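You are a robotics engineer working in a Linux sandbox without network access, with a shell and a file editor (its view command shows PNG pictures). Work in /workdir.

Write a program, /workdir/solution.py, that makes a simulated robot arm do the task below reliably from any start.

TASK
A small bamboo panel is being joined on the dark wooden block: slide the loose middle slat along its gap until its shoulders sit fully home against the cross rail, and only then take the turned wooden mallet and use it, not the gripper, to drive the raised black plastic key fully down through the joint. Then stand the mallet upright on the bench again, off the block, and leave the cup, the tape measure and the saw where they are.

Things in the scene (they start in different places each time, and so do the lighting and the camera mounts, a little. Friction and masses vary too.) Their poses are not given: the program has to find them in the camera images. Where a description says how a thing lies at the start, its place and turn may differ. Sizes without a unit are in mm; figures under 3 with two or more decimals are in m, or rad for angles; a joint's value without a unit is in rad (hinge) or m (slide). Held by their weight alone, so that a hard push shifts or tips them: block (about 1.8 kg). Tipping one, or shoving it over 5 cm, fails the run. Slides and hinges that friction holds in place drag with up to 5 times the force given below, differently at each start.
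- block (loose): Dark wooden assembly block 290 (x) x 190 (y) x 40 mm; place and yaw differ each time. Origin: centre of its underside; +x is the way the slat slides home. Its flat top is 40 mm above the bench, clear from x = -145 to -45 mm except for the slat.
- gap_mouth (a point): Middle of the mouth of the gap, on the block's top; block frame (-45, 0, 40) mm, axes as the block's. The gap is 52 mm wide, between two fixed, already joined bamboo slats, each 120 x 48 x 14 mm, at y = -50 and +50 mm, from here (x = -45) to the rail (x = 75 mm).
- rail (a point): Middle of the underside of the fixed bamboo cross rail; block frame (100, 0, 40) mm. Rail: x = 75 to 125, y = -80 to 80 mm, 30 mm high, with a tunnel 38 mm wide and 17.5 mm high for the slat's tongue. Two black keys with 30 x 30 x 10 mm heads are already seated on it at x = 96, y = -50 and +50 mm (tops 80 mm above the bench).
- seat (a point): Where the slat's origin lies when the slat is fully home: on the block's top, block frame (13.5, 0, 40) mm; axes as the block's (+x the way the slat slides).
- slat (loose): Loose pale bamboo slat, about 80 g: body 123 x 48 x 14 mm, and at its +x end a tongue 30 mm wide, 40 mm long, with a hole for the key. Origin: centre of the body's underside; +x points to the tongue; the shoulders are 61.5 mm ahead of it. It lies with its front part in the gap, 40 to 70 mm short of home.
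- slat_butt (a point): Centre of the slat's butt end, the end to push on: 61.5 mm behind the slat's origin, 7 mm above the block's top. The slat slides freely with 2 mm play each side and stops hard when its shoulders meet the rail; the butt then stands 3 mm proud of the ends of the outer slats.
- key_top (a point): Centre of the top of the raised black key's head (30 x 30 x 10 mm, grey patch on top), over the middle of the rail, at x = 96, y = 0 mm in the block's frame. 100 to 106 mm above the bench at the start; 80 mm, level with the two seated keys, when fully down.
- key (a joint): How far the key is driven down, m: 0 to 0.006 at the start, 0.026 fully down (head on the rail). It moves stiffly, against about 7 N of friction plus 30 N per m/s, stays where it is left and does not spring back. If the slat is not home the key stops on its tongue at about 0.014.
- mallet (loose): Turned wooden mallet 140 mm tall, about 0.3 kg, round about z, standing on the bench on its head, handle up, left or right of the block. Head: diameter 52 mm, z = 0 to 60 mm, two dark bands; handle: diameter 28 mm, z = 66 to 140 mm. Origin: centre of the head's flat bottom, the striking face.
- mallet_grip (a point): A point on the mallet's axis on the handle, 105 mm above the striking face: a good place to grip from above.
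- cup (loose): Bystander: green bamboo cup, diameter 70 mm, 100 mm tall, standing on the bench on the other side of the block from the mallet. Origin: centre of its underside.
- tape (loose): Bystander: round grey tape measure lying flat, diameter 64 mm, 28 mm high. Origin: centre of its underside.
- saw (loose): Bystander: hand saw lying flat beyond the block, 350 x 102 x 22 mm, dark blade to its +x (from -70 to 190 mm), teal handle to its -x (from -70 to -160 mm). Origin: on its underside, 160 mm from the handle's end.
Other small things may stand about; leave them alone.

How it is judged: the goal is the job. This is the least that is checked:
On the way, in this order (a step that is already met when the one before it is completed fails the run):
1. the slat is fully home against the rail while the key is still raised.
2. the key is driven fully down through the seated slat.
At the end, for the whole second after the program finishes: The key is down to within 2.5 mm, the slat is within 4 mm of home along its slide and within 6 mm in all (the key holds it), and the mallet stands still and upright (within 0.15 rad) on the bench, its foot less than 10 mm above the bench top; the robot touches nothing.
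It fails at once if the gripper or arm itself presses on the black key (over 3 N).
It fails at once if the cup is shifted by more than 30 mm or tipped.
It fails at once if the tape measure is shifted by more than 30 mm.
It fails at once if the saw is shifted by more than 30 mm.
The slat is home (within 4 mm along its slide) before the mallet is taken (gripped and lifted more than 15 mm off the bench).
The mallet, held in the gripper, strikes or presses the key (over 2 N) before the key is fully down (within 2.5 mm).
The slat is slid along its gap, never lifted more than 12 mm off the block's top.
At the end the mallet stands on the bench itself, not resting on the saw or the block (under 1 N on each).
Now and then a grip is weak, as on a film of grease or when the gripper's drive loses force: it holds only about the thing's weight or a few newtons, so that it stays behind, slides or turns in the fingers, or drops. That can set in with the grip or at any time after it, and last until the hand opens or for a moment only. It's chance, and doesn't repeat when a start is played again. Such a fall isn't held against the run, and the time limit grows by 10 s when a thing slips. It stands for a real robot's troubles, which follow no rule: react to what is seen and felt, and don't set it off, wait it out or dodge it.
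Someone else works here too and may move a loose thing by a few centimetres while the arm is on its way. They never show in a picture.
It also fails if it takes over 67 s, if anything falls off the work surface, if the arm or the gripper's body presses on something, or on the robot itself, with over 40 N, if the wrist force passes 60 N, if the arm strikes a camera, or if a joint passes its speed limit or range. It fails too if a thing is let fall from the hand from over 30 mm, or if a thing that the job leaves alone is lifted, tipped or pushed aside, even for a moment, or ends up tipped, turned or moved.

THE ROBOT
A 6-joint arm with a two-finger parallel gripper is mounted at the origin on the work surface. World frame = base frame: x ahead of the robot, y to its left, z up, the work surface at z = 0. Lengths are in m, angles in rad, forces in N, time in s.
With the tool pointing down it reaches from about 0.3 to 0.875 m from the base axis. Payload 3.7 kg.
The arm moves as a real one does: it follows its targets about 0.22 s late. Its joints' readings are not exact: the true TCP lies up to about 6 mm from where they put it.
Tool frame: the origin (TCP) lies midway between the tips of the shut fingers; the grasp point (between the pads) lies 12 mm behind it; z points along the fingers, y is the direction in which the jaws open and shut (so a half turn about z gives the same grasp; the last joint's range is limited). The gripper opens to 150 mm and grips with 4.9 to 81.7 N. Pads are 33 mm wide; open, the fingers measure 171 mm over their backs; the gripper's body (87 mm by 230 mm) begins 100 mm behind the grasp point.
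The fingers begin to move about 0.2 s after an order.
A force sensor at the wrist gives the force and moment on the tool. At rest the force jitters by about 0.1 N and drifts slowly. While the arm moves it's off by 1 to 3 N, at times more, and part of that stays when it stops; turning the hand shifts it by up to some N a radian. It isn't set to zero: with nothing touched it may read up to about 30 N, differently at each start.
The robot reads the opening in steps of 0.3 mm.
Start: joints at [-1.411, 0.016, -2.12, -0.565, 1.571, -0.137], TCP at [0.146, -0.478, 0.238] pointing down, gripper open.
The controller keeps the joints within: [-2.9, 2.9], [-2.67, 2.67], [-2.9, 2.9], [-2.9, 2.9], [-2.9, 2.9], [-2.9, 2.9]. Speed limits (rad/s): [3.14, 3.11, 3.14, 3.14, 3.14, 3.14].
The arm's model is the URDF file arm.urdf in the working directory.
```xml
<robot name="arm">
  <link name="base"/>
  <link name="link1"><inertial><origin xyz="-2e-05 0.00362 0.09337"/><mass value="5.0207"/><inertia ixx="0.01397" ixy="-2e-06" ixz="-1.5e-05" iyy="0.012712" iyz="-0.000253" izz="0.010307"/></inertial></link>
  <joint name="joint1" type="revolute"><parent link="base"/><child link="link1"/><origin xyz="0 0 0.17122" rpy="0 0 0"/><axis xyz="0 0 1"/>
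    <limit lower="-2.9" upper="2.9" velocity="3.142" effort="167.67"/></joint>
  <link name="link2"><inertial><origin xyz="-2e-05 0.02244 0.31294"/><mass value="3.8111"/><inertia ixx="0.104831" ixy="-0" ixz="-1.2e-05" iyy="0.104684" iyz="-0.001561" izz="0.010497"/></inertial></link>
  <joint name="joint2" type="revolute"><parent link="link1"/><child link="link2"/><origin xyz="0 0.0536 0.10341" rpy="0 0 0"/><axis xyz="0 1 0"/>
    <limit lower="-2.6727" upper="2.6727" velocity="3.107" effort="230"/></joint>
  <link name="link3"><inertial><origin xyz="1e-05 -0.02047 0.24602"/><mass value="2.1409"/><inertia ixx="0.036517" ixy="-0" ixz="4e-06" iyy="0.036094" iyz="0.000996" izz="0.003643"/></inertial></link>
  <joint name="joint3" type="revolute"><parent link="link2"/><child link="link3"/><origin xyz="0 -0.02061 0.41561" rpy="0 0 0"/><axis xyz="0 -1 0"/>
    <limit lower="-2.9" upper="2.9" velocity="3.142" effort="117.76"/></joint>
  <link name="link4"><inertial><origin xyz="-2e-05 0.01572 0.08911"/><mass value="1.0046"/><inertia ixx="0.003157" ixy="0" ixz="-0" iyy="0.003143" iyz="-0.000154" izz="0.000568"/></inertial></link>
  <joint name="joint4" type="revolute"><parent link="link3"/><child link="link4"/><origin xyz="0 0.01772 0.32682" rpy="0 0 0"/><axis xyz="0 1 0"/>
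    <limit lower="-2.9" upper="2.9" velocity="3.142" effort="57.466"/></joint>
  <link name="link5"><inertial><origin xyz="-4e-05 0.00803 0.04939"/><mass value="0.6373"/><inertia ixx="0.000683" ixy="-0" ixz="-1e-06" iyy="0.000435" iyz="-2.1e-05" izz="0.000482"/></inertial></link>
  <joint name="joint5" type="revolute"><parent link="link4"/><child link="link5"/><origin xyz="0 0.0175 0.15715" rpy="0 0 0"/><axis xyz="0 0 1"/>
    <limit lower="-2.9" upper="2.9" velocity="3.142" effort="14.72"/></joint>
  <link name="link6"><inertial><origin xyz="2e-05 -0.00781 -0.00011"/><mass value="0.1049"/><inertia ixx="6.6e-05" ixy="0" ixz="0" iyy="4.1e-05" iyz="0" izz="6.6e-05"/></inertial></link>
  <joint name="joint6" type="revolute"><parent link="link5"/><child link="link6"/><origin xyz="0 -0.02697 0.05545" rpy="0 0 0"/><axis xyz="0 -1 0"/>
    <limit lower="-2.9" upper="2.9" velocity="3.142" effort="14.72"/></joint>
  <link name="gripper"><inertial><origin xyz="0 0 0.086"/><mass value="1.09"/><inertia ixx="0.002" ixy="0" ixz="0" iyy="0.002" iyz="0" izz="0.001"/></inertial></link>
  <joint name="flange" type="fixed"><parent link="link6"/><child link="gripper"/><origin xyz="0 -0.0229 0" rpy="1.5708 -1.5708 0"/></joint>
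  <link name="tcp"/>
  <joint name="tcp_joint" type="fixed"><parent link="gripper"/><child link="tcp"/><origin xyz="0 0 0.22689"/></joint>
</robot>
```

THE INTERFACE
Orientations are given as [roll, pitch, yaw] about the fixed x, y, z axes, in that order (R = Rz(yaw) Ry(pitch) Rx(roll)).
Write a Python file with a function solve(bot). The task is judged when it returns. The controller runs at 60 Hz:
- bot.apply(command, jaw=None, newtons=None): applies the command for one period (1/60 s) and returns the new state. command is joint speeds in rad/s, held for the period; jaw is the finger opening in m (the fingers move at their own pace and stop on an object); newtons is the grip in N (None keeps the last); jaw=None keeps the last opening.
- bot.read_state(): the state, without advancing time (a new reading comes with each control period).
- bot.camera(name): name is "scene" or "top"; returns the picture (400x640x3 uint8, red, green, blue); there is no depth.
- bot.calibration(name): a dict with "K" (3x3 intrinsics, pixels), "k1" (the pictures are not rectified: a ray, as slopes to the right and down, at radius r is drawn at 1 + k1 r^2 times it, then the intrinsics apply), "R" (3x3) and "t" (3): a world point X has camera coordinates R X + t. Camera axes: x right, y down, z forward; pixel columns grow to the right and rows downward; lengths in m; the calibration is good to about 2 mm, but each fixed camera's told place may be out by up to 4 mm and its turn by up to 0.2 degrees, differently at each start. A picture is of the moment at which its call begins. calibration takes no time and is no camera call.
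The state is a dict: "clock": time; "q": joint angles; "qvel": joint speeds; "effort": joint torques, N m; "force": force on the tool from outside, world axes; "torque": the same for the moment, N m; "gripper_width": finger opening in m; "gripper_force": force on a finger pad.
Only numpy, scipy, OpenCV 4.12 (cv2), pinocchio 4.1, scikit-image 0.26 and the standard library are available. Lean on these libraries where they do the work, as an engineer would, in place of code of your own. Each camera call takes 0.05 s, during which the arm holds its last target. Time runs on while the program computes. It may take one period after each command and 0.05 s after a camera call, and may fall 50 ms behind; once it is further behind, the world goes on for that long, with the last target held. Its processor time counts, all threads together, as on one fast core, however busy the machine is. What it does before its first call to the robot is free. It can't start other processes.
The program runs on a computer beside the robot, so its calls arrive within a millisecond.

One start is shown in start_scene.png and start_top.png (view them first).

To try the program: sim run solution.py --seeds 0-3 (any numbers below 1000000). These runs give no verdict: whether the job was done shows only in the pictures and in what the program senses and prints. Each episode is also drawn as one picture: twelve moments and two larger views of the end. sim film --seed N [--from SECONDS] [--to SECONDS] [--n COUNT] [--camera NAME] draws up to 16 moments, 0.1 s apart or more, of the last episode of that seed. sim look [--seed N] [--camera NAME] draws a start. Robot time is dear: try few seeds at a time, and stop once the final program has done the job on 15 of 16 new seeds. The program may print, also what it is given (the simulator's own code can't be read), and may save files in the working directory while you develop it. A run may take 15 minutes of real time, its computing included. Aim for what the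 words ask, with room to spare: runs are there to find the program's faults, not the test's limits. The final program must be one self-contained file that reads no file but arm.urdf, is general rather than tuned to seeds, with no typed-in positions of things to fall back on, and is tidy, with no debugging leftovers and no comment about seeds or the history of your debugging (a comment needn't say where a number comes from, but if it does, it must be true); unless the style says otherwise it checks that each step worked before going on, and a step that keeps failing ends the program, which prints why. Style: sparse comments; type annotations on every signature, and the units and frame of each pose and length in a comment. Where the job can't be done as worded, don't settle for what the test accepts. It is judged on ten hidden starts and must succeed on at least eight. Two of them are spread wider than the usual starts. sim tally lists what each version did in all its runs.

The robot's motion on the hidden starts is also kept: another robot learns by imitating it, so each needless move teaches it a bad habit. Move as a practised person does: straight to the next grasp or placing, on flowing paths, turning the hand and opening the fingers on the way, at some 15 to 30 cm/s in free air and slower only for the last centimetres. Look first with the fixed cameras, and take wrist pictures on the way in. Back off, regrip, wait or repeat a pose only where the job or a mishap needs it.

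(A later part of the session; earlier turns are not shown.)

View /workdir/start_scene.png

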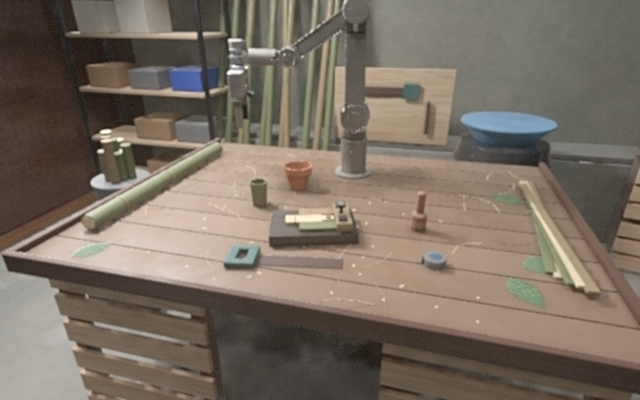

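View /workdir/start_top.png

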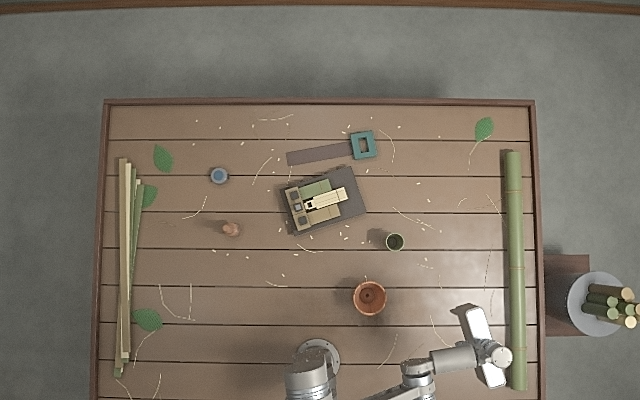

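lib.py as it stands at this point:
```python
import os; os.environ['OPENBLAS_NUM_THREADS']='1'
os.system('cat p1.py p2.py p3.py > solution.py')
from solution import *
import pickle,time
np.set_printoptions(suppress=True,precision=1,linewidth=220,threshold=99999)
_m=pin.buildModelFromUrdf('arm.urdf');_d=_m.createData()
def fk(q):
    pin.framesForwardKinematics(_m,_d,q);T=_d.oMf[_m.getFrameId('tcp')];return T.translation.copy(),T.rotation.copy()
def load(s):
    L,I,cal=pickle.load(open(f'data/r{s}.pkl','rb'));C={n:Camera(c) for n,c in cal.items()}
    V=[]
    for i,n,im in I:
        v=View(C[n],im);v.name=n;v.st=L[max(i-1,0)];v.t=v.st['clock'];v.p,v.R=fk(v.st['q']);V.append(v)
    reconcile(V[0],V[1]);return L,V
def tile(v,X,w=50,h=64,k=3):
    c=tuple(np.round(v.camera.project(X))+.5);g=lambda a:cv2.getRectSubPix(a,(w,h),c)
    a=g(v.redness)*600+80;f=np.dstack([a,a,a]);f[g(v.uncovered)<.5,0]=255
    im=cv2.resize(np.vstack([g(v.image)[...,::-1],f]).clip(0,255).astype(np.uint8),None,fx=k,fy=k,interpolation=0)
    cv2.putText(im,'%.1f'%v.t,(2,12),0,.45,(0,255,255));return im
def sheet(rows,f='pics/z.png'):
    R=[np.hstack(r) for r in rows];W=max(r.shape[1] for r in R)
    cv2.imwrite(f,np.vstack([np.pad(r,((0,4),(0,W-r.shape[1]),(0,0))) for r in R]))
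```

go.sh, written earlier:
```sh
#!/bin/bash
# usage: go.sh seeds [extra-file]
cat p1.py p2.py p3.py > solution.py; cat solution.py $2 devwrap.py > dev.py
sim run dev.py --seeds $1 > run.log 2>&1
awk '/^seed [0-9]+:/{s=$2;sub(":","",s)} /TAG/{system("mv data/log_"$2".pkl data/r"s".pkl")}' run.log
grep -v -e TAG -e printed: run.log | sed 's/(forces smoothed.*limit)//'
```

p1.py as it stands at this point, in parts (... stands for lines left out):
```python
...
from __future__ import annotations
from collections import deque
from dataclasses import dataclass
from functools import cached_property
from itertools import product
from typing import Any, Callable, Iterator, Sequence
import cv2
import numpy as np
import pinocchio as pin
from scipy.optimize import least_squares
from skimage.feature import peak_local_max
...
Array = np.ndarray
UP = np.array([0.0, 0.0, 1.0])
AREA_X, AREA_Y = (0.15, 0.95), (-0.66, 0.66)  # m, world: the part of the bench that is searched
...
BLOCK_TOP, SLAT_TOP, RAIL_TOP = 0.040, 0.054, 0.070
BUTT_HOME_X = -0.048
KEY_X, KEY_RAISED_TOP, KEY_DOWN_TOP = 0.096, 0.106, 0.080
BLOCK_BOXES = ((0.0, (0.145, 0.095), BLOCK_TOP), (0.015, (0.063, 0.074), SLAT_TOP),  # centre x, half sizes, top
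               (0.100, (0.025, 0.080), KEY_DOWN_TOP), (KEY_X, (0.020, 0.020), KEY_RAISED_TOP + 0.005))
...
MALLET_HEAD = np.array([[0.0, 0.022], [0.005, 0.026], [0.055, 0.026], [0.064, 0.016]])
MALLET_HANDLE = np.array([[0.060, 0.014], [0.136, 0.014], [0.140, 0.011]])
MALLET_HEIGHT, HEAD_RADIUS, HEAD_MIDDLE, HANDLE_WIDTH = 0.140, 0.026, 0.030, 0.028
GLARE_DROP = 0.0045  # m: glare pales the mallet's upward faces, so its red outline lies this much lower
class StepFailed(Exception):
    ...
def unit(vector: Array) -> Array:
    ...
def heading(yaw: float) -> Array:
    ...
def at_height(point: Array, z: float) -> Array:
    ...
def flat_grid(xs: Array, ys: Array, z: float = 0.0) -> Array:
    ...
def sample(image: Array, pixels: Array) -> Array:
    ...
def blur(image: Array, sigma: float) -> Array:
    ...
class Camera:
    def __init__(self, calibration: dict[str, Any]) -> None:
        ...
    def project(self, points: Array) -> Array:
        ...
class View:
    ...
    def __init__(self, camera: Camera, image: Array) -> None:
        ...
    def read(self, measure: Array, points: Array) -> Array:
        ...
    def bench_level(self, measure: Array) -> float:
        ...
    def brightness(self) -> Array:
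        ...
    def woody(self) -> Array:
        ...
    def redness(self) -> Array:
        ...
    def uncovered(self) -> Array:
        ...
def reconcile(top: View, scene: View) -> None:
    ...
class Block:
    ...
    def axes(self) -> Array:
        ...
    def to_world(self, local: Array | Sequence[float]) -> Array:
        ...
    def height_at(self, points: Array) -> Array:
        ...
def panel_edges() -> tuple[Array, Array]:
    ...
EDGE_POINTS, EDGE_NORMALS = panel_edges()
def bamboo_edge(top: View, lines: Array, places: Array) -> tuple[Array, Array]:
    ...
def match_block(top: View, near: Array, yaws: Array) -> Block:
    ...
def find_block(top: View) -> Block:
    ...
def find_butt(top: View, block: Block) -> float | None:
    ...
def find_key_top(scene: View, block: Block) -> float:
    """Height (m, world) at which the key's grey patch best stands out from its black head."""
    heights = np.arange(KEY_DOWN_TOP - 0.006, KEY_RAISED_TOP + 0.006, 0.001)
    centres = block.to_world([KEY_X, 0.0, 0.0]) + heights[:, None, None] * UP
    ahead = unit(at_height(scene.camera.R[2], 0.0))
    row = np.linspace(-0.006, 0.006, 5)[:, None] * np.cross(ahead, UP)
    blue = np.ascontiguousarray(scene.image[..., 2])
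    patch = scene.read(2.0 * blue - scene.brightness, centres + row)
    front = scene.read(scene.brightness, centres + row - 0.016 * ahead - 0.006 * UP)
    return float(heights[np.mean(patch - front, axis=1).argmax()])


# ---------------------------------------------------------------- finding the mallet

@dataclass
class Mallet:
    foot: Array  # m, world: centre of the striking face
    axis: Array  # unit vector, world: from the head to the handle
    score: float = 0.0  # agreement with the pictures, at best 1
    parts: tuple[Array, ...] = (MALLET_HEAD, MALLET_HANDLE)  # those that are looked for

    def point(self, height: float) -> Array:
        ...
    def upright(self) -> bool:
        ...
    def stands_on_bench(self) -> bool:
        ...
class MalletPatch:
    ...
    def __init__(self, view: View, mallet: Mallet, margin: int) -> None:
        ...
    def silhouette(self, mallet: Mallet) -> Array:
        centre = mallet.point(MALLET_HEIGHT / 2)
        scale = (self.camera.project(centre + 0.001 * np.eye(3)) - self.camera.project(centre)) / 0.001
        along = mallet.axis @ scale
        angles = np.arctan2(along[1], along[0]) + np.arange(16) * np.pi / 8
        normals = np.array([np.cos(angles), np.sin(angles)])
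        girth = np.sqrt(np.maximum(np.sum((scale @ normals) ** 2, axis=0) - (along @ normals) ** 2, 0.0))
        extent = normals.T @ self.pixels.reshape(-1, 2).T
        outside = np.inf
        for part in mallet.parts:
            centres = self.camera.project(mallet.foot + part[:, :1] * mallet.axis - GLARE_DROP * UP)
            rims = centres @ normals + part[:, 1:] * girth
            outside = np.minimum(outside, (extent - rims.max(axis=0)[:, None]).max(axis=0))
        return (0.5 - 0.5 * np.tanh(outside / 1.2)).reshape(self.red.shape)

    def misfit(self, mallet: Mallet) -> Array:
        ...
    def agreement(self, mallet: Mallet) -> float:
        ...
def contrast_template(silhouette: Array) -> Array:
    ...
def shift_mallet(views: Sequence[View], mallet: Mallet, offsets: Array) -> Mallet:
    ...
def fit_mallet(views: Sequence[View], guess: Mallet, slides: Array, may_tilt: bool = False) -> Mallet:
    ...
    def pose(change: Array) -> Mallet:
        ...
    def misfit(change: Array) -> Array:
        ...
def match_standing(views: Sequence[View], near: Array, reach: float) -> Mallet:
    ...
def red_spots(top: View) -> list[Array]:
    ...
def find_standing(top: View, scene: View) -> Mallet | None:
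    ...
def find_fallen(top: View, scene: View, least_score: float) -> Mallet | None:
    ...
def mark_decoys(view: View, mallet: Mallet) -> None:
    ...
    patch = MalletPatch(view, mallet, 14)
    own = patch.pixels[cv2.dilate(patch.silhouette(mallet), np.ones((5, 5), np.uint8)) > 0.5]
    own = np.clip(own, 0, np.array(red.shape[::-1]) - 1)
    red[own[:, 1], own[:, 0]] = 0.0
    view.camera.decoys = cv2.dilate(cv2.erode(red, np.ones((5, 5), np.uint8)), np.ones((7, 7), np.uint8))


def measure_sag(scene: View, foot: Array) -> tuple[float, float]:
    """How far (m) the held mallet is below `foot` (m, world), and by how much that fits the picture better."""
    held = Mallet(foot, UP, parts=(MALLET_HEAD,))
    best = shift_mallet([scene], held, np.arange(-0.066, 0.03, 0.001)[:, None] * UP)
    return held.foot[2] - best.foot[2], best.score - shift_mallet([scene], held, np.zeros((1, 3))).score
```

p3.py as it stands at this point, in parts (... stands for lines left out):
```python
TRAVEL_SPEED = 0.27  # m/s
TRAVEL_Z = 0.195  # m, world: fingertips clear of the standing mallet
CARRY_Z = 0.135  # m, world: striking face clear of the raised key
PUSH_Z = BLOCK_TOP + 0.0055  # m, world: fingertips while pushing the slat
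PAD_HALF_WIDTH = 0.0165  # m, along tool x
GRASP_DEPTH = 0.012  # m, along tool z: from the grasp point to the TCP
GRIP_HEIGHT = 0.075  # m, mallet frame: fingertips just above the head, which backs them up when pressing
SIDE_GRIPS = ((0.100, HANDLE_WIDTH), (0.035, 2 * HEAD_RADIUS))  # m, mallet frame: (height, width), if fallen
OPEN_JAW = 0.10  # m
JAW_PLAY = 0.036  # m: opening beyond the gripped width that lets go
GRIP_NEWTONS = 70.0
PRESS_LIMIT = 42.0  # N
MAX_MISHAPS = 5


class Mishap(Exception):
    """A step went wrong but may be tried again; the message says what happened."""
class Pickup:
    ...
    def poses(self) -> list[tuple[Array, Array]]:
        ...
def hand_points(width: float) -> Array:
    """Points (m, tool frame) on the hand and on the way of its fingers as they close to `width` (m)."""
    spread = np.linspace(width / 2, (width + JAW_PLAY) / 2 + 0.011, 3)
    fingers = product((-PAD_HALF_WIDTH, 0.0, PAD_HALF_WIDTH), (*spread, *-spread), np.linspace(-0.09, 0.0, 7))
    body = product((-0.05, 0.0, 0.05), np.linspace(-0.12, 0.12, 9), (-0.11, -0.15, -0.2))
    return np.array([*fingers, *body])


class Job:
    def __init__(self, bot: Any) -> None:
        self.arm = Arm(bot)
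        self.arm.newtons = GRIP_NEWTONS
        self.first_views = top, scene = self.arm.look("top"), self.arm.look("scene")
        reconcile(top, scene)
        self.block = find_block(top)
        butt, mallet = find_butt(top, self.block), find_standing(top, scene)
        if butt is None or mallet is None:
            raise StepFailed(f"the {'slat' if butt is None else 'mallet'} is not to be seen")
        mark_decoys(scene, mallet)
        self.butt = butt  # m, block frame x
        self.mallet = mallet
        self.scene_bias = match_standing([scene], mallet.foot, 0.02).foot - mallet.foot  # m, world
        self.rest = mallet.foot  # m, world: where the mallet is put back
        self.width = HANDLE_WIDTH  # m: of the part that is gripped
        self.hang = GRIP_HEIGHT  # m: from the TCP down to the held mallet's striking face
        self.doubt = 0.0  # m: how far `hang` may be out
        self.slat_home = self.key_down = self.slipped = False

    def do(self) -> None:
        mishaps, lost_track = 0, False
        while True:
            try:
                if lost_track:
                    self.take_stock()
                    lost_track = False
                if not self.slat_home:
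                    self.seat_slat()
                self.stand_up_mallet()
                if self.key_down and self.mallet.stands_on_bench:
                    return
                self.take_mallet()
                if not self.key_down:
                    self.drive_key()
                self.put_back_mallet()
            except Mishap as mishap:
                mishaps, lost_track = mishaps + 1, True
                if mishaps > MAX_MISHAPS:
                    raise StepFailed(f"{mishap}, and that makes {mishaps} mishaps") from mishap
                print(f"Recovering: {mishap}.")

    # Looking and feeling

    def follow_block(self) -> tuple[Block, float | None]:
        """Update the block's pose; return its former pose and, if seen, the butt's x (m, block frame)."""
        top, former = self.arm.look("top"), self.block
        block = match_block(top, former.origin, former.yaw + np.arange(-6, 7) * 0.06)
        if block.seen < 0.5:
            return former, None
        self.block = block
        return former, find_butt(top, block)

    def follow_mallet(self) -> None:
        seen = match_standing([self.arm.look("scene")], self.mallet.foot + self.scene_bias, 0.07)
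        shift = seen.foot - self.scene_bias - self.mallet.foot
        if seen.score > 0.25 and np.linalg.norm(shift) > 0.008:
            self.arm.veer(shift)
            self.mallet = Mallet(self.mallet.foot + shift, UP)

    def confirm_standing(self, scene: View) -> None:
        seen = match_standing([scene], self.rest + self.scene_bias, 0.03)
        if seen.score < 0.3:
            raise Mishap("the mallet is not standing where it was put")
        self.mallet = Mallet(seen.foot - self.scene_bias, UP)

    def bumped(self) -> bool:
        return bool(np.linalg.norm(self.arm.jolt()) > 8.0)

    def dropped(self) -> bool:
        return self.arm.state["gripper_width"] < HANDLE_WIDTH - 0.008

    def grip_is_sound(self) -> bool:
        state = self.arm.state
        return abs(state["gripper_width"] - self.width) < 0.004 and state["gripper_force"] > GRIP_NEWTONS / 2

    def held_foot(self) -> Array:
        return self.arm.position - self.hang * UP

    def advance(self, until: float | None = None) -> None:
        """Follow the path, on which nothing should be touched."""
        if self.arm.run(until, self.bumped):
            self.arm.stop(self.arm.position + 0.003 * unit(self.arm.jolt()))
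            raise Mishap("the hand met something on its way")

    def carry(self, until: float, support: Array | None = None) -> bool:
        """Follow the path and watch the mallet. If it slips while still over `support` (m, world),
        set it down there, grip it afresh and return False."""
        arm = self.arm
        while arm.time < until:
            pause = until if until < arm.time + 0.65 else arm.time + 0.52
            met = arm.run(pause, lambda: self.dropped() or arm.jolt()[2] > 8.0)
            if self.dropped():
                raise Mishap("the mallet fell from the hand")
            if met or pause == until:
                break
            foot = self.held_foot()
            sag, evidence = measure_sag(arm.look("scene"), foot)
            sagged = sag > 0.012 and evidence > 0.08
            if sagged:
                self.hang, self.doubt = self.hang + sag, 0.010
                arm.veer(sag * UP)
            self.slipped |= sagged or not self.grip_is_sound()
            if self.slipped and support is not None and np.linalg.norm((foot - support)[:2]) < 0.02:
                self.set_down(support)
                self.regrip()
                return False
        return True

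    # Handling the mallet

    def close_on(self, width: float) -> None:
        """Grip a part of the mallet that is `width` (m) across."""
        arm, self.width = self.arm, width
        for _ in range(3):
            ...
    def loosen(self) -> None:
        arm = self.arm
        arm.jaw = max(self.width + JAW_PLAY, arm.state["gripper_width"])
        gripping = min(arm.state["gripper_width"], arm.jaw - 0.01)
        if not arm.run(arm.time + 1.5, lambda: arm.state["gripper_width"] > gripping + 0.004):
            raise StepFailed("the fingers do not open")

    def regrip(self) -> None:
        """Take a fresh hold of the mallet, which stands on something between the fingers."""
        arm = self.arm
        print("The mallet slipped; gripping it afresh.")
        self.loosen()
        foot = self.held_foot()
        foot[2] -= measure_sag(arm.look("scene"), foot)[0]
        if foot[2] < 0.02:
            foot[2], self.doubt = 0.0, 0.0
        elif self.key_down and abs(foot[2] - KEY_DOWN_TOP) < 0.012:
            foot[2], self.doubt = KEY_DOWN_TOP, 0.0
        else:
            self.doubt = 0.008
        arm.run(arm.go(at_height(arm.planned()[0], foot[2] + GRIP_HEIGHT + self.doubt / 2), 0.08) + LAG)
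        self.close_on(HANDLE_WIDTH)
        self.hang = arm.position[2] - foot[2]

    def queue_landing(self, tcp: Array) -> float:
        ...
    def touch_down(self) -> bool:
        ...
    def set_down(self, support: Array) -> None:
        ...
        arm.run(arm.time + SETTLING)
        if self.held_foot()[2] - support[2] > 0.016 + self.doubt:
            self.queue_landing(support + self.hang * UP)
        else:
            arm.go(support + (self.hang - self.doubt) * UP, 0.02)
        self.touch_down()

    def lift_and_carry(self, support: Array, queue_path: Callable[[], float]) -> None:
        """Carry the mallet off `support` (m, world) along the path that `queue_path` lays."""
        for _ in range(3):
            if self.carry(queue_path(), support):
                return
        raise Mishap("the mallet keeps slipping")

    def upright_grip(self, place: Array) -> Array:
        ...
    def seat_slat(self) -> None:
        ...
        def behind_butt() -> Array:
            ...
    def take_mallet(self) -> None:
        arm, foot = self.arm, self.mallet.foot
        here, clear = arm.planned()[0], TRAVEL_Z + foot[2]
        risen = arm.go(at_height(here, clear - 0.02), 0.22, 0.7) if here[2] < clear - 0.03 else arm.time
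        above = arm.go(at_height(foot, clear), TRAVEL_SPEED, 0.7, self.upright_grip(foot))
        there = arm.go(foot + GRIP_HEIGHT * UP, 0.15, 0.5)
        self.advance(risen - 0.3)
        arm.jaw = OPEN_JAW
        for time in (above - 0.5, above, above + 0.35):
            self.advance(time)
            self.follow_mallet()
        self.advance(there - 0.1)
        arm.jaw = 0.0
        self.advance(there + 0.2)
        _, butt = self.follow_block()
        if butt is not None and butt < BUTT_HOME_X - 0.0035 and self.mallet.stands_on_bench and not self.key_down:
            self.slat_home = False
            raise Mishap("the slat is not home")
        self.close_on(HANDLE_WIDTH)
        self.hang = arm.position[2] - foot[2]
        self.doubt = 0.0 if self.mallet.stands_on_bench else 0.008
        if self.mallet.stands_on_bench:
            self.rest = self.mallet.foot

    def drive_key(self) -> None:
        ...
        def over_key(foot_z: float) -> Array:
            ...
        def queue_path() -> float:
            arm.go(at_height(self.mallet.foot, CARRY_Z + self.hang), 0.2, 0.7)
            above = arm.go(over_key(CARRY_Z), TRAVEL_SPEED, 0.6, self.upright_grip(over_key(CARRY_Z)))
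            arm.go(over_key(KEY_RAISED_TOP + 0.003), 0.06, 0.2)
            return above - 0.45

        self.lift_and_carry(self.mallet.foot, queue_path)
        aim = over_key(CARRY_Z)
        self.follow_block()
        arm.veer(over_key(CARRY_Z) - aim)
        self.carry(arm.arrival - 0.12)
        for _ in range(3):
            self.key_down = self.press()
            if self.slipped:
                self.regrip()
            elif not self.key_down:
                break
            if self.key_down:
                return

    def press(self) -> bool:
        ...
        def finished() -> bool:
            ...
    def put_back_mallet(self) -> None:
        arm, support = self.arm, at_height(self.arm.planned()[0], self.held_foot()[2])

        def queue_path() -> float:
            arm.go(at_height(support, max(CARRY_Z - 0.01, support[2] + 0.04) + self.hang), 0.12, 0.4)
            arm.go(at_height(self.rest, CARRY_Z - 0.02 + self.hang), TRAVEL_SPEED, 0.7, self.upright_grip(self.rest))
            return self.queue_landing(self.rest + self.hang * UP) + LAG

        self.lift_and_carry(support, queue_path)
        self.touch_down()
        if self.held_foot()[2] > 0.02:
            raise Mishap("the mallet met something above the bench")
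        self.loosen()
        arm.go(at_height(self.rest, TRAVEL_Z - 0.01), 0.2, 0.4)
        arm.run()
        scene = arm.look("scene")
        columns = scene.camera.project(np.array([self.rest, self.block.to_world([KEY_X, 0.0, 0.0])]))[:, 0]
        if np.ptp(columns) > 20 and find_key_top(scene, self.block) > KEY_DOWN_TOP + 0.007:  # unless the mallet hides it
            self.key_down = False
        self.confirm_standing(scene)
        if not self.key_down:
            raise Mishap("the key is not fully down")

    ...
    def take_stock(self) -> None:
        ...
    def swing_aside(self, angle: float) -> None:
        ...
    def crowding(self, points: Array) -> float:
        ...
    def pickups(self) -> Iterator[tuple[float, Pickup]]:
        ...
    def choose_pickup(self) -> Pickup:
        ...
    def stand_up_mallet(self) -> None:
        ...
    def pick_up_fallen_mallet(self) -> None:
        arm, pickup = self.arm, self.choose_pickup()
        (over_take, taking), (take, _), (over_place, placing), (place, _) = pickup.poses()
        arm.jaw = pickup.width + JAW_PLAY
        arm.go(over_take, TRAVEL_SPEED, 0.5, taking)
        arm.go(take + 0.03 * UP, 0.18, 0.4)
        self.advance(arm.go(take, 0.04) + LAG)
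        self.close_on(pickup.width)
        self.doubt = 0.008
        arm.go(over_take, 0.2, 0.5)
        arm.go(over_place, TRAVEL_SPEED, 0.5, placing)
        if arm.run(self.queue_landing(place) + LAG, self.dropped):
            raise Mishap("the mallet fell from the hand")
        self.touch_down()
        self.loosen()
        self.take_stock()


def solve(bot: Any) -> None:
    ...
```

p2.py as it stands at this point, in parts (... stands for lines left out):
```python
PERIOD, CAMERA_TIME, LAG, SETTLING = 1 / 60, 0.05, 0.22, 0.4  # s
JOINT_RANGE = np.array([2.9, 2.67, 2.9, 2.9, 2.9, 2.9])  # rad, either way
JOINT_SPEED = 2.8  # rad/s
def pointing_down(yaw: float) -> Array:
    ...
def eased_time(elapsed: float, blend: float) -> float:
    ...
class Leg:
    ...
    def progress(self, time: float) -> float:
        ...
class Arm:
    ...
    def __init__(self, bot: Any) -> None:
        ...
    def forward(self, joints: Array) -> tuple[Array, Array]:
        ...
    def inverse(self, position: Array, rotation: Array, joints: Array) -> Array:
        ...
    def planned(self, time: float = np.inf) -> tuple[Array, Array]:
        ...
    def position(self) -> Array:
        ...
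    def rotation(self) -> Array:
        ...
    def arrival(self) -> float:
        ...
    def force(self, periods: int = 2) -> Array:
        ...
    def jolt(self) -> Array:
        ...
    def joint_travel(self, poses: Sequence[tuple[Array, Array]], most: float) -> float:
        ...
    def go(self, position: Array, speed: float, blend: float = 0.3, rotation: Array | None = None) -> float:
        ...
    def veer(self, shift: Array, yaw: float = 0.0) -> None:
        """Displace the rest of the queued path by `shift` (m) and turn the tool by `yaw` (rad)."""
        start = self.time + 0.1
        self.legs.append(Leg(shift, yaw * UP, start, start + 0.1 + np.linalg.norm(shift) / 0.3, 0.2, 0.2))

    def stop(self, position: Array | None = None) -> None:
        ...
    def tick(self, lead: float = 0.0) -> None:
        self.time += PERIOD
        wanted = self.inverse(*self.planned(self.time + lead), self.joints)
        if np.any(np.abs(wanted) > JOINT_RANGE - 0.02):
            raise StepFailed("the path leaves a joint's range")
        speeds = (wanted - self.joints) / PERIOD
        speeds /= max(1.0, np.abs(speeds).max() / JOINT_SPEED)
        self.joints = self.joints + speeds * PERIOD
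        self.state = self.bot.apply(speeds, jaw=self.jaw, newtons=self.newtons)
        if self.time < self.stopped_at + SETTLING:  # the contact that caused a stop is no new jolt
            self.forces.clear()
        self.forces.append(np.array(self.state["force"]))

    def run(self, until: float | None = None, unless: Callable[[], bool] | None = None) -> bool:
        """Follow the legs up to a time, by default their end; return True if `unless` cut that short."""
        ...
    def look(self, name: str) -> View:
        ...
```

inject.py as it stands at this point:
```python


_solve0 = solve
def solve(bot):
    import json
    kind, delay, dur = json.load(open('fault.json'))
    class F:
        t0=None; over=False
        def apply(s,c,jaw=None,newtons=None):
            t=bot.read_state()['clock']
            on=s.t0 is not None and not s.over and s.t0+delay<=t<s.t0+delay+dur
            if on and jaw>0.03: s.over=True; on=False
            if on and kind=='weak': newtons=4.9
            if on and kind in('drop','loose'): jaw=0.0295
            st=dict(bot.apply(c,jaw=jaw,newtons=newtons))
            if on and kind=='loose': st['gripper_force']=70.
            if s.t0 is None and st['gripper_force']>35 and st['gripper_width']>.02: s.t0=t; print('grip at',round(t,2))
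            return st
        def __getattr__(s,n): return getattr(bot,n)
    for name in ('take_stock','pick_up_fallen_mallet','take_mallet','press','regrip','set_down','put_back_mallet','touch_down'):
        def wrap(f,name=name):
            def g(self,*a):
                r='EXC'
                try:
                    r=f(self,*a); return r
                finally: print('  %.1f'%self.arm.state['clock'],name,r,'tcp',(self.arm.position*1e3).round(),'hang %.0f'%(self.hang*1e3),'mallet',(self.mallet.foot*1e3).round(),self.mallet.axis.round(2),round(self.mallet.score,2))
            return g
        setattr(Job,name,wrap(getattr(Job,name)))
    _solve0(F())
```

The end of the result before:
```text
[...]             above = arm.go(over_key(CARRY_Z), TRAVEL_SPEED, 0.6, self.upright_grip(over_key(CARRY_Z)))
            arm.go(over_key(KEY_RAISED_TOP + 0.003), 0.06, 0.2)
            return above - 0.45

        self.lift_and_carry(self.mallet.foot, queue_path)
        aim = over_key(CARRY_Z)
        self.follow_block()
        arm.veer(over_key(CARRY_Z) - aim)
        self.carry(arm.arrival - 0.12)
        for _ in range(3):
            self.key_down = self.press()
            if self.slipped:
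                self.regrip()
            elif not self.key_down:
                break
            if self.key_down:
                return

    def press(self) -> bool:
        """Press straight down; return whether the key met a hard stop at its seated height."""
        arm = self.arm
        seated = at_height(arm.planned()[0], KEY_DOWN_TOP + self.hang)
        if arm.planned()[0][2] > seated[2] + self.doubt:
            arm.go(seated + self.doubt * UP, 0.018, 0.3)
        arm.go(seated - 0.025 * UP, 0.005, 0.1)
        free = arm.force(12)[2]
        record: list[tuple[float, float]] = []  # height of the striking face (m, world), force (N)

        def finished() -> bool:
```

```bash
cd /workdir; cp data/r21.pkl data/r9021.pkl; cp data/r7.pkl data/r9007.pkl; cat > t12.py <<'E'
from lib import *
L,V=load(21)
for st in L[::4]:
    t=st['clock']
    if 7.9<t<12:print('%.2f'%t,fk(st['q'])[0]*1e3,st['force']-L[0]['force'],round(st['gripper_width']*1e3,1),round(st['gripper_force'],1))
rows=[]
def ms(v,f):
    h=Mallet(f,UP,parts=(MALLET_HEAD,));a,e=measure_sag(v,f);z=shift_mallet([v],h,np.zeros((1,3))).score
    return a*1e3,e*100,e/max(e+z,.25)*100
for s in (21,7):
    L,V=load(s);m=find_standing(*V[:2]);mark_decoys(V[1],m)
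    vs=[v for v in V if v.name=='scene' and 7.8<v.t<13.5]
    rows.append([tile(v,m.point(.08),60,80,3) for v in vs])
    for v in vs:print(s,round(v.t,2),v.p*1e3,np.array(ms(v,v.p-.077*UP)))
sheet(rows)
D=[]
for s in (0,1,2,3,4,6,9,11,12,13,14,15,17,18,20,22,7):
    L,V=load(s);m=find_standing(*V[:2]);mark_decoys(V[1],m)
    h=[fk(st['q'])[0][2] for st in L if st['gripper_force']>40][0]
    D+=[(s,v,h) for v in V if v.name=='scene' and v.st['gripper_force']>40 and (v.t>24 if s==7 else (v.t<14 or s<7 or s>16))]
for true in (0,.02,.03):
    R=np.array([ms(v,v.p-(h-true)*UP) for s,v,h in D])
    print(true,len(R),np.percentile(R[:,2],[0,2,5,25,50,95,100]))
    if not true:print([(D[i][0],R[i].round(1).tolist()) for i in np.where(R[:,0]>7)[0]])
E
python3 t12.py
```

View /workdir/pics/z.png

```text
7.92 [456.8 316.8  77.6] [0.3 0.1 0.1] 45.6 0.0
7.99 [456.7 316.9  77.1] [-2.4  1.1  1.5] 34.0 0.7
8.06 [456.6 316.8  76.6] [-0.3 -0.4 -3. ] 27.1 69.8
8.12 [456.7 316.8  76.5] [-1.  -0.6  1.9] 27.1 69.8
8.19 [456.8 316.8  76.5] [-1.3 -0.9  2.4] 27.1 69.7
8.26 [456.4 316.7  76.5] [ 1.3 -0.1 -0.9] 27.4 13.2
8.32 [455.3 316.1  77.6] [ 0.7 -0.7 -1.5] 27.7 8.0
8.39 [454.9 315.9  81.9] [ 0.5 -0.6 -1.9] 27.7 7.8
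8.46 [455.1 316.1  89.5] [-0.8 -0.9 -1.3] 27.7 7.8
8.53 [455.5 316.3  99.3] [-1.  -0.4 -0.7] 27.7 7.8
8.59 [455.9 316.5 110.6] [-0.4 -0.8 -0.9] 27.7 7.8
8.71 [457.6 317.4 132.3] [-0.8 -0.4  4.1] 25.5 6.9
8.78 [461.1 319.5 137.4] [-4.  -0.4 22.1] 7.0 11.6
8.84 [465.1 321.5 136.7] [-0.9  0.4 33.7] 13.4 16.4
8.91 [460.4 319.2 126.4] [-1.6 -0.2 -1.1] 36.8 0.1
8.97 [456.5 317.  117.9] [-0.2  0.  -1.1] 27.7 3.3
9.04 [455.9 316.8 114.4] [ 0.4 -0.3 -0.1] 27.7 6.8
9.11 [456.4 317.1 113.5] [ 0.5 -0.2  0.5] 27.7 7.7
9.18 [456.7 317.2 113. ] [0.4 0.2 0.9] 27.7 7.8
9.24 [456.9 317.3 112.2] [-0.2  0.2  0.7] 27.7 7.8
9.31 [456.9 317.3 110.3] [-0.3 -0.1  1.3] 27.7 7.8
9.38 [456.9 317.3 107.2] [-0.3  0.3  1.1] 27.7 7.8
9.44 [456.7 317.2 102.8] [ 0.1 -0.   0.6] 27.7 7.8
9.51 [456.4 317.   97.9] [ 1.  -0.   0.9] 27.7 7.8
9.57 [456.2 316.9  93.5] [1.  0.1 0.6] 27.7 7.8
9.64 [456.2 316.8  90. ] [0.9 0.2 0.5] 27.7 7.8
9.71 [456.2 316.9  87.1] [ 1.3 -0.1  0.7] 27.7 7.8
9.78 [456.3 316.9  84.7] [ 0.6 -0.2  0.8] 27.7 7.8
9.84 [456.3 316.9  82.5] [ 0.8 -0.2  0.6] 27.7 7.8
9.91 [456.3 316.9  80.8] [ 0.9 -0.3  0.3] 27.7 7.8
9.97 [456.3 316.9  79.5] [ 0.7 -0.5  0.4] 27.7 7.8
10.04 [456.4 316.9  78.4] [0.7 0.2 0.4] 27.7 7.8
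10.11 [456.4 316.9  77.5] [ 0.6 -0.1  0.9] 27.7 7.8
10.18 [456.4 317.   76.5] [ 0.3 -0.4  0.9] 27.7 7.8
10.24 [456.4 317.   75.7] [ 0.2 -0.5  1.1] 27.7 7.8
10.31 [456.4 317.   74.8] [ 0.7 -0.3  0.5] 27.7 7.8
10.38 [456.4 316.9  74. ] [0.4 0.  0.9] 27.7 7.8
10.44 [456.4 316.9  73.1] [ 0.6 -0.3  0.8] 27.7 7.8
10.51 [456.4 316.8  72.3] [ 0.3 -0.4  0.4] 27.7 7.8
10.57 [456.4 316.8  71.5] [0.5 0.1 0.6] 27.7 7.8
10.64 [456.5 316.8  70.7] [0.3 0.1 0.8] 27.7 7.8
10.71 [456.4 316.8  69.8] [ 0.3 -0.2  0.7] 27.7 7.8
10.78 [456.5 316.8  69. ] [ 0.5 -0.1  1. ] 27.7 7.8
10.84 [456.4 316.8  68.2] [0.1 0.  0.7] 27.7 7.8
10.91 [456.5 316.8  67.4] [ 0.2 -0.   0.7] 27.7 7.8
10.97 [456.4 316.8  66.6] [0.2 0.1 0.7] 27.7 7.8
11.04 [456.5 316.8  65.8] [ 0.3 -0.2  0.8] 27.7 7.8
11.11 [456.4 316.8  65. ] [ 0.4 -0.3  1. ] 27.7 7.8
11.18 [456.4 316.8  64.2] [ 0.  -0.1 -0.3] 28.9 0.0
11.24 [456.2 316.7  63.4] [ 0.  -0.  -0.1] 29.2 0.0
11.31 [456.1 316.6  63.3] [ 0.1 -0.2 -0. ] 29.5 0.0
11.38 [456.1 316.6  63.3] [ 0.  -0.1  0.1] 29.5 0.0
11.44 [456.1 316.6  63.5] [ 0.2 -0.2 -0. ] 35.6 0.0
11.56 [456.  316.6  63.9] [ 0.1 -0.2  0. ] 54.4 0.0
11.62 [456.  316.5  64.2] [-0.1 -0.2 -0.1] 61.7 0.0
11.69 [455.9 316.5  64.7] [ 0.2  0.1 -0.4] 63.5 0.0
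11.76 [455.9 316.5  66.1] [-0.1 -0.  -0.3] 63.8 0.0
11.82 [456.1 316.6  68.4] [ 0.2 -0.1  0.1] 63.8 0.0
11.89 [456.4 316.8  71.1] [-0.1 -0.3 -0.3] 63.8 0.0
11.96 [456.7 316.9  73.2] [-0.4 -0.1  0.4] 64.1 0.0
21 8.59 [455.9 316.5 110.6] [38.   7.6 14.4]
21 11.44 [456.1 316.6  63.5] [-4.   1.1  1.8]
21 12.99 [456.2 316.7 111.3] [11.   0.9  1.7]
7 8.28 [ 508.6 -405.8  111.3] [28.   6.8 14.7]
7 8.88 [ 508.8 -373.1  204.8] [12.   1.5  6.1]
7 9.48 [ 507.  -222.8  213.6] [37.  2.  8.]
7 10.27 [504.5 -26.4 210.6] [18.   1.7  6.8]
0 132 [ 0.   0.   0.   0.   1.1  8.7 20.3]
[(4, [16.0, 3.5, 14.0]), (9, [11.0, 2.2, 3.5]), (7, [8.0, 0.9, 1.9]), (7, [66.0, 0.5, 1.8])]
0.02 132 [ 0.6 13.9 16.6 24.5 30.6 41.7 69.3]
0.03 132 [ 2.  15.8 33.  43.7 48.9 62.5 89.5]
```

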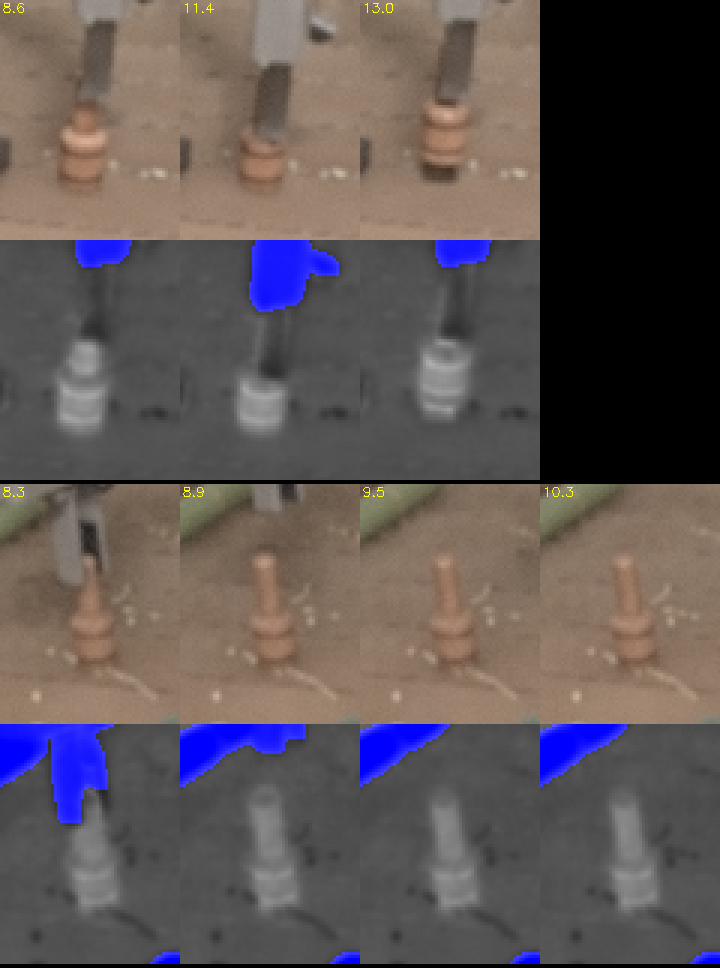

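```bash
cd /workdir; python3 - <<'E'
def sub(s,a,b):
    assert s.count(a)==1,(s.count(a),a);return s.replace(a,b)
s=open('p1.py').read()
s=s[:s.index('def measure_sag')]+'''def measure_hang(scene: View, tcp: Array, supposed: float) -> tuple[float, float]:
    """How far (m) the striking face is below `tcp` (m, world), and how much better that fits than `supposed`."""
    patch = MalletPatch(scene, Mallet(tcp - MALLET_HEIGHT * UP, UP), 14)
    patch.weight = patch.weight * (patch.pixels[..., 1] > scene.camera.project(tcp)[1] + 3)  # below the fingers
    hangs = np.append(np.arange(0.056, MALLET_HEIGHT, 0.002), supposed)
    scores = np.array([np.sum(contrast_template(patch.silhouette(Mallet(tcp - hang * UP, UP))) * patch.weight * patch.red)
                       for hang in hangs])
    return float(hangs[scores.argmax()]), float(scores.max() - scores[-1])
'''
s=sub(s,"    parts: tuple[Array, ...] = (MALLET_HEAD, MALLET_HANDLE)  # those that are looked for\n","")
s=sub(s,"in mallet.parts:","in (MALLET_HEAD, MALLET_HANDLE):")
open('p1.py','w').write(s)
E
cat > t13.py <<'E'
from lib import *
def ncc(scene,tcp,supposed):
    p=MalletPatch(scene,Mallet(tcp-MALLET_HEIGHT*UP,UP),14)
    w=(p.weight>.5)&(p.pixels[...,1]>scene.camera.project(tcp)[1]+3)
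    hangs=np.append(np.arange(.056,.14,.002),supposed);r=p.red[w]
    sc=[]
    for h in hangs:
        s=p.silhouette(Mallet(tcp-h*UP,UP))[w];sc.append(s@r/np.sqrt((s@s+20)*(r@r+20)))
    sc=np.array(sc);return hangs[sc.argmax()],sc.max()-sc[-1]
D=[];T=[]
for s in (0,1,2,3,4,6,9,11,12,13,14,15,17,18,19,20,22,7,8,21,16):
    L,V=load(s);m=find_standing(*V[:2]);mark_decoys(V[1],m)
    g=np.array([st['gripper_force'] for st in L]);i=np.where((g>63)&(np.array([st['gripper_width'] for st in L])>.02))[0][0]
    print(s,g[i+1:i+250].min().round(1),end='; ')
    h=fk(L[i]['q'])[0][2];vs=[v for v in V if v.name=='scene' and v.t>L[i]['clock']]
    if s in(7,8,21):T.append((s,vs[0],h))
    D+=[(s,v,h) for v in vs if v.st['gripper_force']>40 and (v.t>{7:24,8:11,21:12.5,16:18}[s] if s in(7,8,21,16) else (v.t<14 or s<7 or s>16))]
for f in (measure_hang,ncc):
    t=time.time();R=np.array([np.subtract(f(v,v.p,h),(h,0)) for s,v,h in D])*[1e3,100]
    print('\n',len(R),(time.time()-t)/len(R),np.percentile(R[:,0],[0,5,50,95,100]),[(D[i][0],R[i].round(1).tolist()) for i in np.where(R[:,0]>9)[0]])
    print([(s,round((v.p[2]-h)*1e3),(np.subtract(f(v,v.p,h),(h,0))*[1e3,100]).round(1).tolist()) for s,v,h in T])
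E
python3 t13.py
```

```text
0 69.9; 1 69.9; 2 69.8; 3 69.9; 4 70.0; 6 70.0; 9 69.9; 11 0.0; 12 69.8; 13 69.7; 14 70.0; 15 70.0; 17 69.8; 18 69.7; 19 0.0; 20 69.1; 22 70.0; 7 0.0; 8 0.0; 21 0.0; 16 0.0; 
 159 0.016314869406838087 [-23.5  -5.4   0.   13.   62.9] [(1, [10.7, 2.2]), (1, [10.7, 2.7]), (4, [10.6, 0.2]), (6, [10.5, 3.1]), (6, [60.5, 0.1]), (9, [15.3, 6.8]), (12, [13.1, 3.0]), (14, [10.9, 4.0]), (15, [13.0, 5.3]), (7, [14.9, 5.5]), (7, [14.9, 2.6]), (7, [62.9, 0.4]), (21, [19.3, 8.3]), (21, [19.3, 6.7])]
[(7, 34, [34.9, 16.7]), (8, 20, [23.1, 18.3]), (21, 34, [43.3, 25.7])]

 159 0.008840108067734437 [-7.4 -5.6 -0.9  8.9 60.6] [(4, [60.6, 8.7]), (6, [52.5, 6.2]), (6, [40.5, 1.9]), (9, [11.3, 3.7]), (7, [28.9, 2.6]), (21, [11.3, 3.1]), (21, [11.3, 2.6])]
[(7, 34, [30.9, 13.6]), (8, 20, [19.1, 11.2]), (21, 34, [39.3, 18.7])]
```

```bash
cd /workdir; python3 - <<'E'
def sub(s,a,b):
    assert s.count(a)==1,(s.count(a),a);return s.replace(a,b)
s=open('p1.py').read()
s=sub(s,'''    patch.weight = patch.weight * (patch.pixels[..., 1] > scene.camera.project(tcp)[1] + 3)  # below the fingers
''','''    below_fingers = patch.pixels[..., 1] > scene.camera.project(tcp)[1] + 3
    red = patch.red * patch.weight * below_fingers
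''')
s=sub(s," * patch.weight * patch.red)\n"," * red)\n")
open('p1.py','w').write(s)
s=open('p3.py').read()
a=s.index("        arm = self.arm\n        while arm.time < until:");b=s.index("    # Handling the mallet")
s=s[:a]+'''        arm = self.arm

        def must_go_back() -> bool:
            self.slipped |= not self.grip_is_sound()
            return self.slipped and support is not None and np.linalg.norm((arm.position - support)[:2]) < 0.02

        while arm.time < until:
            pause = until if until < arm.time + 0.55 else arm.time + 0.46
            met = arm.run(pause, lambda: must_go_back() or self.dropped() or arm.jolt()[2] > 8.0)
            if self.dropped():
                raise Mishap("the mallet fell from the hand")
            if not met and pause < until:
                arm.veer(self.update_hang() * UP)
            if must_go_back():
                self.set_down(support)
                self.regrip(support[2])
                return False
            if met:
                break
        return True

'''+s[b:]
s=sub(s,'''    def bumped(self)''','''    def update_hang(self) -> float:
        """Look whether the mallet has slid down in the fingers, and return by how much (m)."""
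        tcp = self.arm.position
        hang, evidence = measure_hang(self.arm.look("scene"), tcp, self.hang)
        sag = hang - self.hang
        if sag < 0.010 or evidence < 0.12:
            return 0.0
        self.hang, self.doubt, self.slipped = hang, SIGHT_DOUBT, True
        return sag

    def bumped(self)''')
s=sub(s,"> GRIP_NEWTONS / 2","> 0.9 * GRIP_NEWTONS")
a=s.index("    def regrip");b=s.index("    def lift_and_carry")
s=s[:a]+'''    def regrip(self, foot_z: float, doubt: float = 0.0) -> None:
        """Take a fresh hold of the mallet, which stands between the fingers at `foot_z` +- `doubt` (m, world)."""
        arm = self.arm
        print("The mallet slipped; gripping it afresh.")
        self.loosen()
        self.advance(arm.go(at_height(arm.planned()[0], foot_z + GRIP_HEIGHT + doubt / 2), 0.08) + LAG)
        self.close_on(HANDLE_WIDTH)
        self.hang, self.doubt = arm.position[2] - foot_z, doubt

    def queue_landing(self, tcp: Array) -> float:
        """Queue a descent that creeps through `tcp` (m, world); return the time at which it has slowed."""
        arm, times = self.arm, []
        for height, speed, blend in ((0.016, 0.18, 0.4), (0.002, 0.035, 0.2)):
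            z = min(tcp[2] + height + self.doubt, arm.planned()[0][2])
            times.append(arm.go(at_height(tcp, z), speed, blend))
        arm.go(tcp - (0.012 + self.doubt) * UP, 0.012, 0.1)
        return times[0]

    def touch_down(self) -> None:
        """Finish a landing. A weak grip may never pass on the touch; then the descent runs to its end."""
        arm = self.arm
        arm.run(unless=lambda: arm.jolt()[2] > 4.0 or self.dropped())
        arm.stop(at_height(arm.planned(arm.time)[0], arm.position[2]))
        if self.dropped():
            raise Mishap("the mallet fell from the hand")

    def set_down(self, support: Array) -> None:
        """Break off a lift and see that the mallet is back on `support` (m, world)."""
        arm = self.arm
        arm.stop(at_height(support, (arm.position[2] + arm.planned(arm.time)[0][2]) / 2))
        if arm.run(arm.time + SETTLING, self.dropped):
            raise Mishap("the mallet stayed behind")
        self.update_hang()
        if self.held_foot()[2] - support[2] > 0.006:
            self.doubt = SIGHT_DOUBT
            self.queue_landing(support + self.hang * UP)
            self.touch_down()

'''+s[b:]
s=sub(s,'''            if self.slipped:
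                self.regrip()
            elif not self.key_down:
                break
            if self.key_down:
                return
''','''            if not self.slipped:
                return
            if self.key_down:
                self.regrip(KEY_DOWN_TOP)
                return
            foot_z = arm.position[2] - measure_hang(arm.look("scene"), arm.position, self.hang)[0]
            self.regrip(np.clip(foot_z, KEY_DOWN_TOP, KEY_RAISED_TOP), SIGHT_DOUBT)
''')
s=sub(s,"else 0.008","else SIGHT_DOUBT");s=sub(s,"self.doubt = 0.008","self.doubt = SIGHT_DOUBT")
s=sub(s,"GRIP_NEWTONS = 70.0","SIGHT_DOUBT = 0.009  # m: how far a height taken from the pictures may be out\nGRIP_NEWTONS = 70.0")
s=sub(s,'''        if np.ptp(columns) > 20 and find_key_top(scene, self.block) > KEY_DOWN_TOP + 0.007:  # unless the mallet hides it
''','''        key_in_sight = np.ptp(columns) > 20
        if key_in_sight and find_key_top(scene, self.block) > KEY_DOWN_TOP + 0.007:
''')
s=sub(s,'''            raise StepFailed("the fingers do not open")
''','''            raise StepFailed("the fingers do not open")
        arm.forget_forces()
''')
open('p3.py','w').write(s)
s=open('p2.py').read()
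s=sub(s,'''        start = self.time + 0.1
        self.legs.append(Leg(shift, yaw * UP, start, start + 0.1 + np.linalg.norm(shift) / 0.3, 0.2, 0.2))
''','''        if shift.any() or yaw:
            start = self.time + 0.1
            self.legs.append(Leg(shift, yaw * UP, start, start + 0.1 + np.linalg.norm(shift) / 0.3, 0.2, 0.2))
''')
s=sub(s,'''        if self.time < self.stopped_at + SETTLING:  # the contact that caused a stop is no new jolt
            self.forces.clear()
        self.forces.append(np.array(self.state["force"]))
''','''        self.forces.append(np.array(self.state["force"]))
        if self.time < self.stopped_at + SETTLING:  # the contact that caused a stop is no new jolt
            self.forget_forces()
''')
s=sub(s,'''    def jolt''','''    def forget_forces(self) -> None:
        self.forces = deque([self.forces[-1]], maxlen=self.forces.maxlen)

    def jolt''')
open('p2.py','w').write(s)
E
sed -i "s/if on and kind=='loose': st\['gripper_force'\]=70./if on and kind=='loose': st['gripper_force']=70.\n            if on and kind=='slack': st['gripper_force']=7./; s/in('drop','loose')/in('drop','loose','slack')/; s/st\['gripper_force'\]>35/st['gripper_force']>63/" inject.py
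f(){ echo "$2" > fault.json; echo "== $2"; ./go.sh $1 inject.py | grep -v -e '1 run' -e drawn | cut -c1-150; }
f 7 '["loose",0,99]'; f 21 '["slack",0.2,99]'; f 13 '["slack",0.75,0.06]'; f 12 '["loose",3.2,99]';  f 14 '["drop",6.4,0.4]'
```

```text
== ["loose",0,99]
seed 7: ran (25.77 s, 0.15 s of it while the program computed)
  peaks : {'wrist_N': 18.63, 'joint_speed': 0.31}
    grip at 7.68
      7.7 take_mallet None tcp [ 509. -406.   77.] hang 77 mallet [ 508. -405.    0.] [0. 0. 1.] 0.56
      12.7 touch_down None tcp [ 509. -406.  121.] hang 140 mallet [ 508. -405.    0.] [0. 0. 1.] 0.56
      12.7 set_down None tcp [ 509. -406.  121.] hang 140 mallet [ 508. -405.    0.] [0. 0. 1.] 0.56
    The mallet slipped; gripping it afresh.
      14.4 regrip None tcp [ 509. -406.   76.] hang 76 mallet [ 508. -405.    0.] [0. 0. 1.] 0.56
      19.7 press True tcp [506.   0. 156.] hang 76 mallet [ 508. -405.    0.] [0. 0. 1.] 0.56
      23.2 touch_down None tcp [ 509. -406.   76.] hang 76 mallet [ 508. -405.    0.] [0. 0. 1.] 0.56
      24.4 put_back_mallet None tcp [ 510. -407.  177.] hang 76 mallet [ 508. -406.    0.] [0. 0. 1.] 0.0
    Done: the slat is home, the key is down and the mallet stands on the bench.
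== ["slack",0.2,99]
seed 21: ran (19.64 s, 0.17 s of it while the program computed)
  peaks : {'wrist_N': 19.06, 'joint_speed': 0.33}
    grip at 8.03
      8.0 take_mallet None tcp [457. 317.  77.] hang 77 mallet [456. 316.   0.] [0. 0. 1.] 0.61
      8.7 set_down None tcp [457. 317.  81.] hang 77 mallet [456. 316.   0.] [0. 0. 1.] 0.61
    The mallet slipped; gripping it afresh.
      9.9 regrip None tcp [456. 317.  76.] hang 76 mallet [456. 316.   0.] [0. 0. 1.] 0.61
      14.5 press True tcp [519. 154. 156.] hang 76 mallet [456. 316.   0.] [0. 0. 1.] 0.61
      17.1 touch_down None tcp [457. 317.  76.] hang 76 mallet [456. 316.   0.] [0. 0. 1.] 0.61
      18.3 put_back_mallet None tcp [458. 318. 177.] hang 76 mallet [457. 316.   0.] [0. 0. 1.] 0.0
    Done: the slat is home, the key is down and the mallet stands on the bench.
== ["slack",0.75,0.06]
seed 13: ran (23.38 s, 0.18 s of it while the program computed)
  peaks : {'wrist_N': 17.3, 'joint_speed': 0.28}; upsets: ['mallet was moved 32 mm at 4.8 s']
    grip at 8.37
      8.4 take_mallet None tcp [397. 214.  77.] hang 77 mallet [396. 213.   0.] [0. 0. 1.] 0.0
      11.8 touch_down None tcp [396. 213. 110.] hang 114 mallet [396. 213.   0.] [0. 0. 1.] 0.0
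      11.8 set_down None tcp [396. 213. 110.] hang 114 mallet [396. 213.   0.] [0. 0. 1.] 0.0
    The mallet slipped; gripping it afresh.
      13.3 regrip None tcp [397. 214.  76.] hang 76 mallet [396. 213.   0.] [0. 0. 1.] 0.0
      18.2 press True tcp [596. 171. 155.] hang 75 mallet [396. 213.   0.] [0. 0. 1.] 0.0
      20.8 touch_down None tcp [397. 213.  76.] hang 75 mallet [396. 213.   0.] [0. 0. 1.] 0.0
      22.0 put_back_mallet None tcp [398. 214. 176.] hang 75 mallet [396. 214.   0.] [0. 0. 1.] 0.0
    Done: the slat is home, the key is down and the mallet stands on the bench.
== ["loose",3.2,99]
seed 12: ran (23.67 s, 0.17 s of it while the program computed)
  peaks : {'wrist_N': 18.43, 'joint_speed': 0.28}
    grip at 8.68
      8.7 take_mallet None tcp [362. 382.  77.] hang 77 mallet [361. 382.   0.] [0. 0. 1.] 0.64
      16.9 press True tcp [586. 189. 141.] hang 61 mallet [361. 382.   0.] [0. 0. 1.] 0.64
    The mallet slipped; gripping it afresh.
      18.1 regrip None tcp [584. 189. 156.] hang 76 mallet [361. 382.   0.] [0. 0. 1.] 0.64
      21.1 touch_down None tcp [361. 383.  76.] hang 76 mallet [361. 382.   0.] [0. 0. 1.] 0.64
      22.3 put_back_mallet None tcp [363. 383. 177.] hang 76 mallet [368. 383.   0.] [0. 0. 1.] 0.0
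    Done: the slat is home, the key is down and the mallet stands on the bench.
== ["drop",6.4,0.4]
seed 14: ran (31.88 s, 1.42 s of it while the program computed)
  peaks : {'wrist_N': 18.63, 'joint_speed': 0.44}
    grip at 9.21
      9.2 take_mallet None tcp [452. 378.  77.] hang 77 mallet [450. 377.   0.] [0. 0. 1.] 0.53
      14.7 press True tcp [649. 151. 156.] hang 76 mallet [450. 377.   0.] [0. 0. 1.] 0.53
      16.3 put_back_mallet EXC tcp [490. 334. 193.] hang 76 mallet [450. 377.   0.] [0. 0. 1.] 0.53
    Recovering: the mallet fell from the hand.
      18.3 take_stock None tcp [465. 362. 256.] hang 76 mallet [589. 233.  26.] [0.87 0.5  0.  ] 0.39
      28.2 touch_down None tcp [451. 368.  96.] hang 76 mallet [589. 233.  26.] [0.87 0.5  0.  ] 0.39
      30.5 take_stock None tcp [451. 368. 255.] hang 76 mallet [446. 382.   0.] [0. 0. 1.] 0.5
      30.5 pick_up_fallen_mallet None tcp [451. 368. 255.] hang 76 mallet [446. 382.   0.] [0. 0. 1.] 0.5
    Done: the slat is home, the key is down and the mallet stands on the bench.
```

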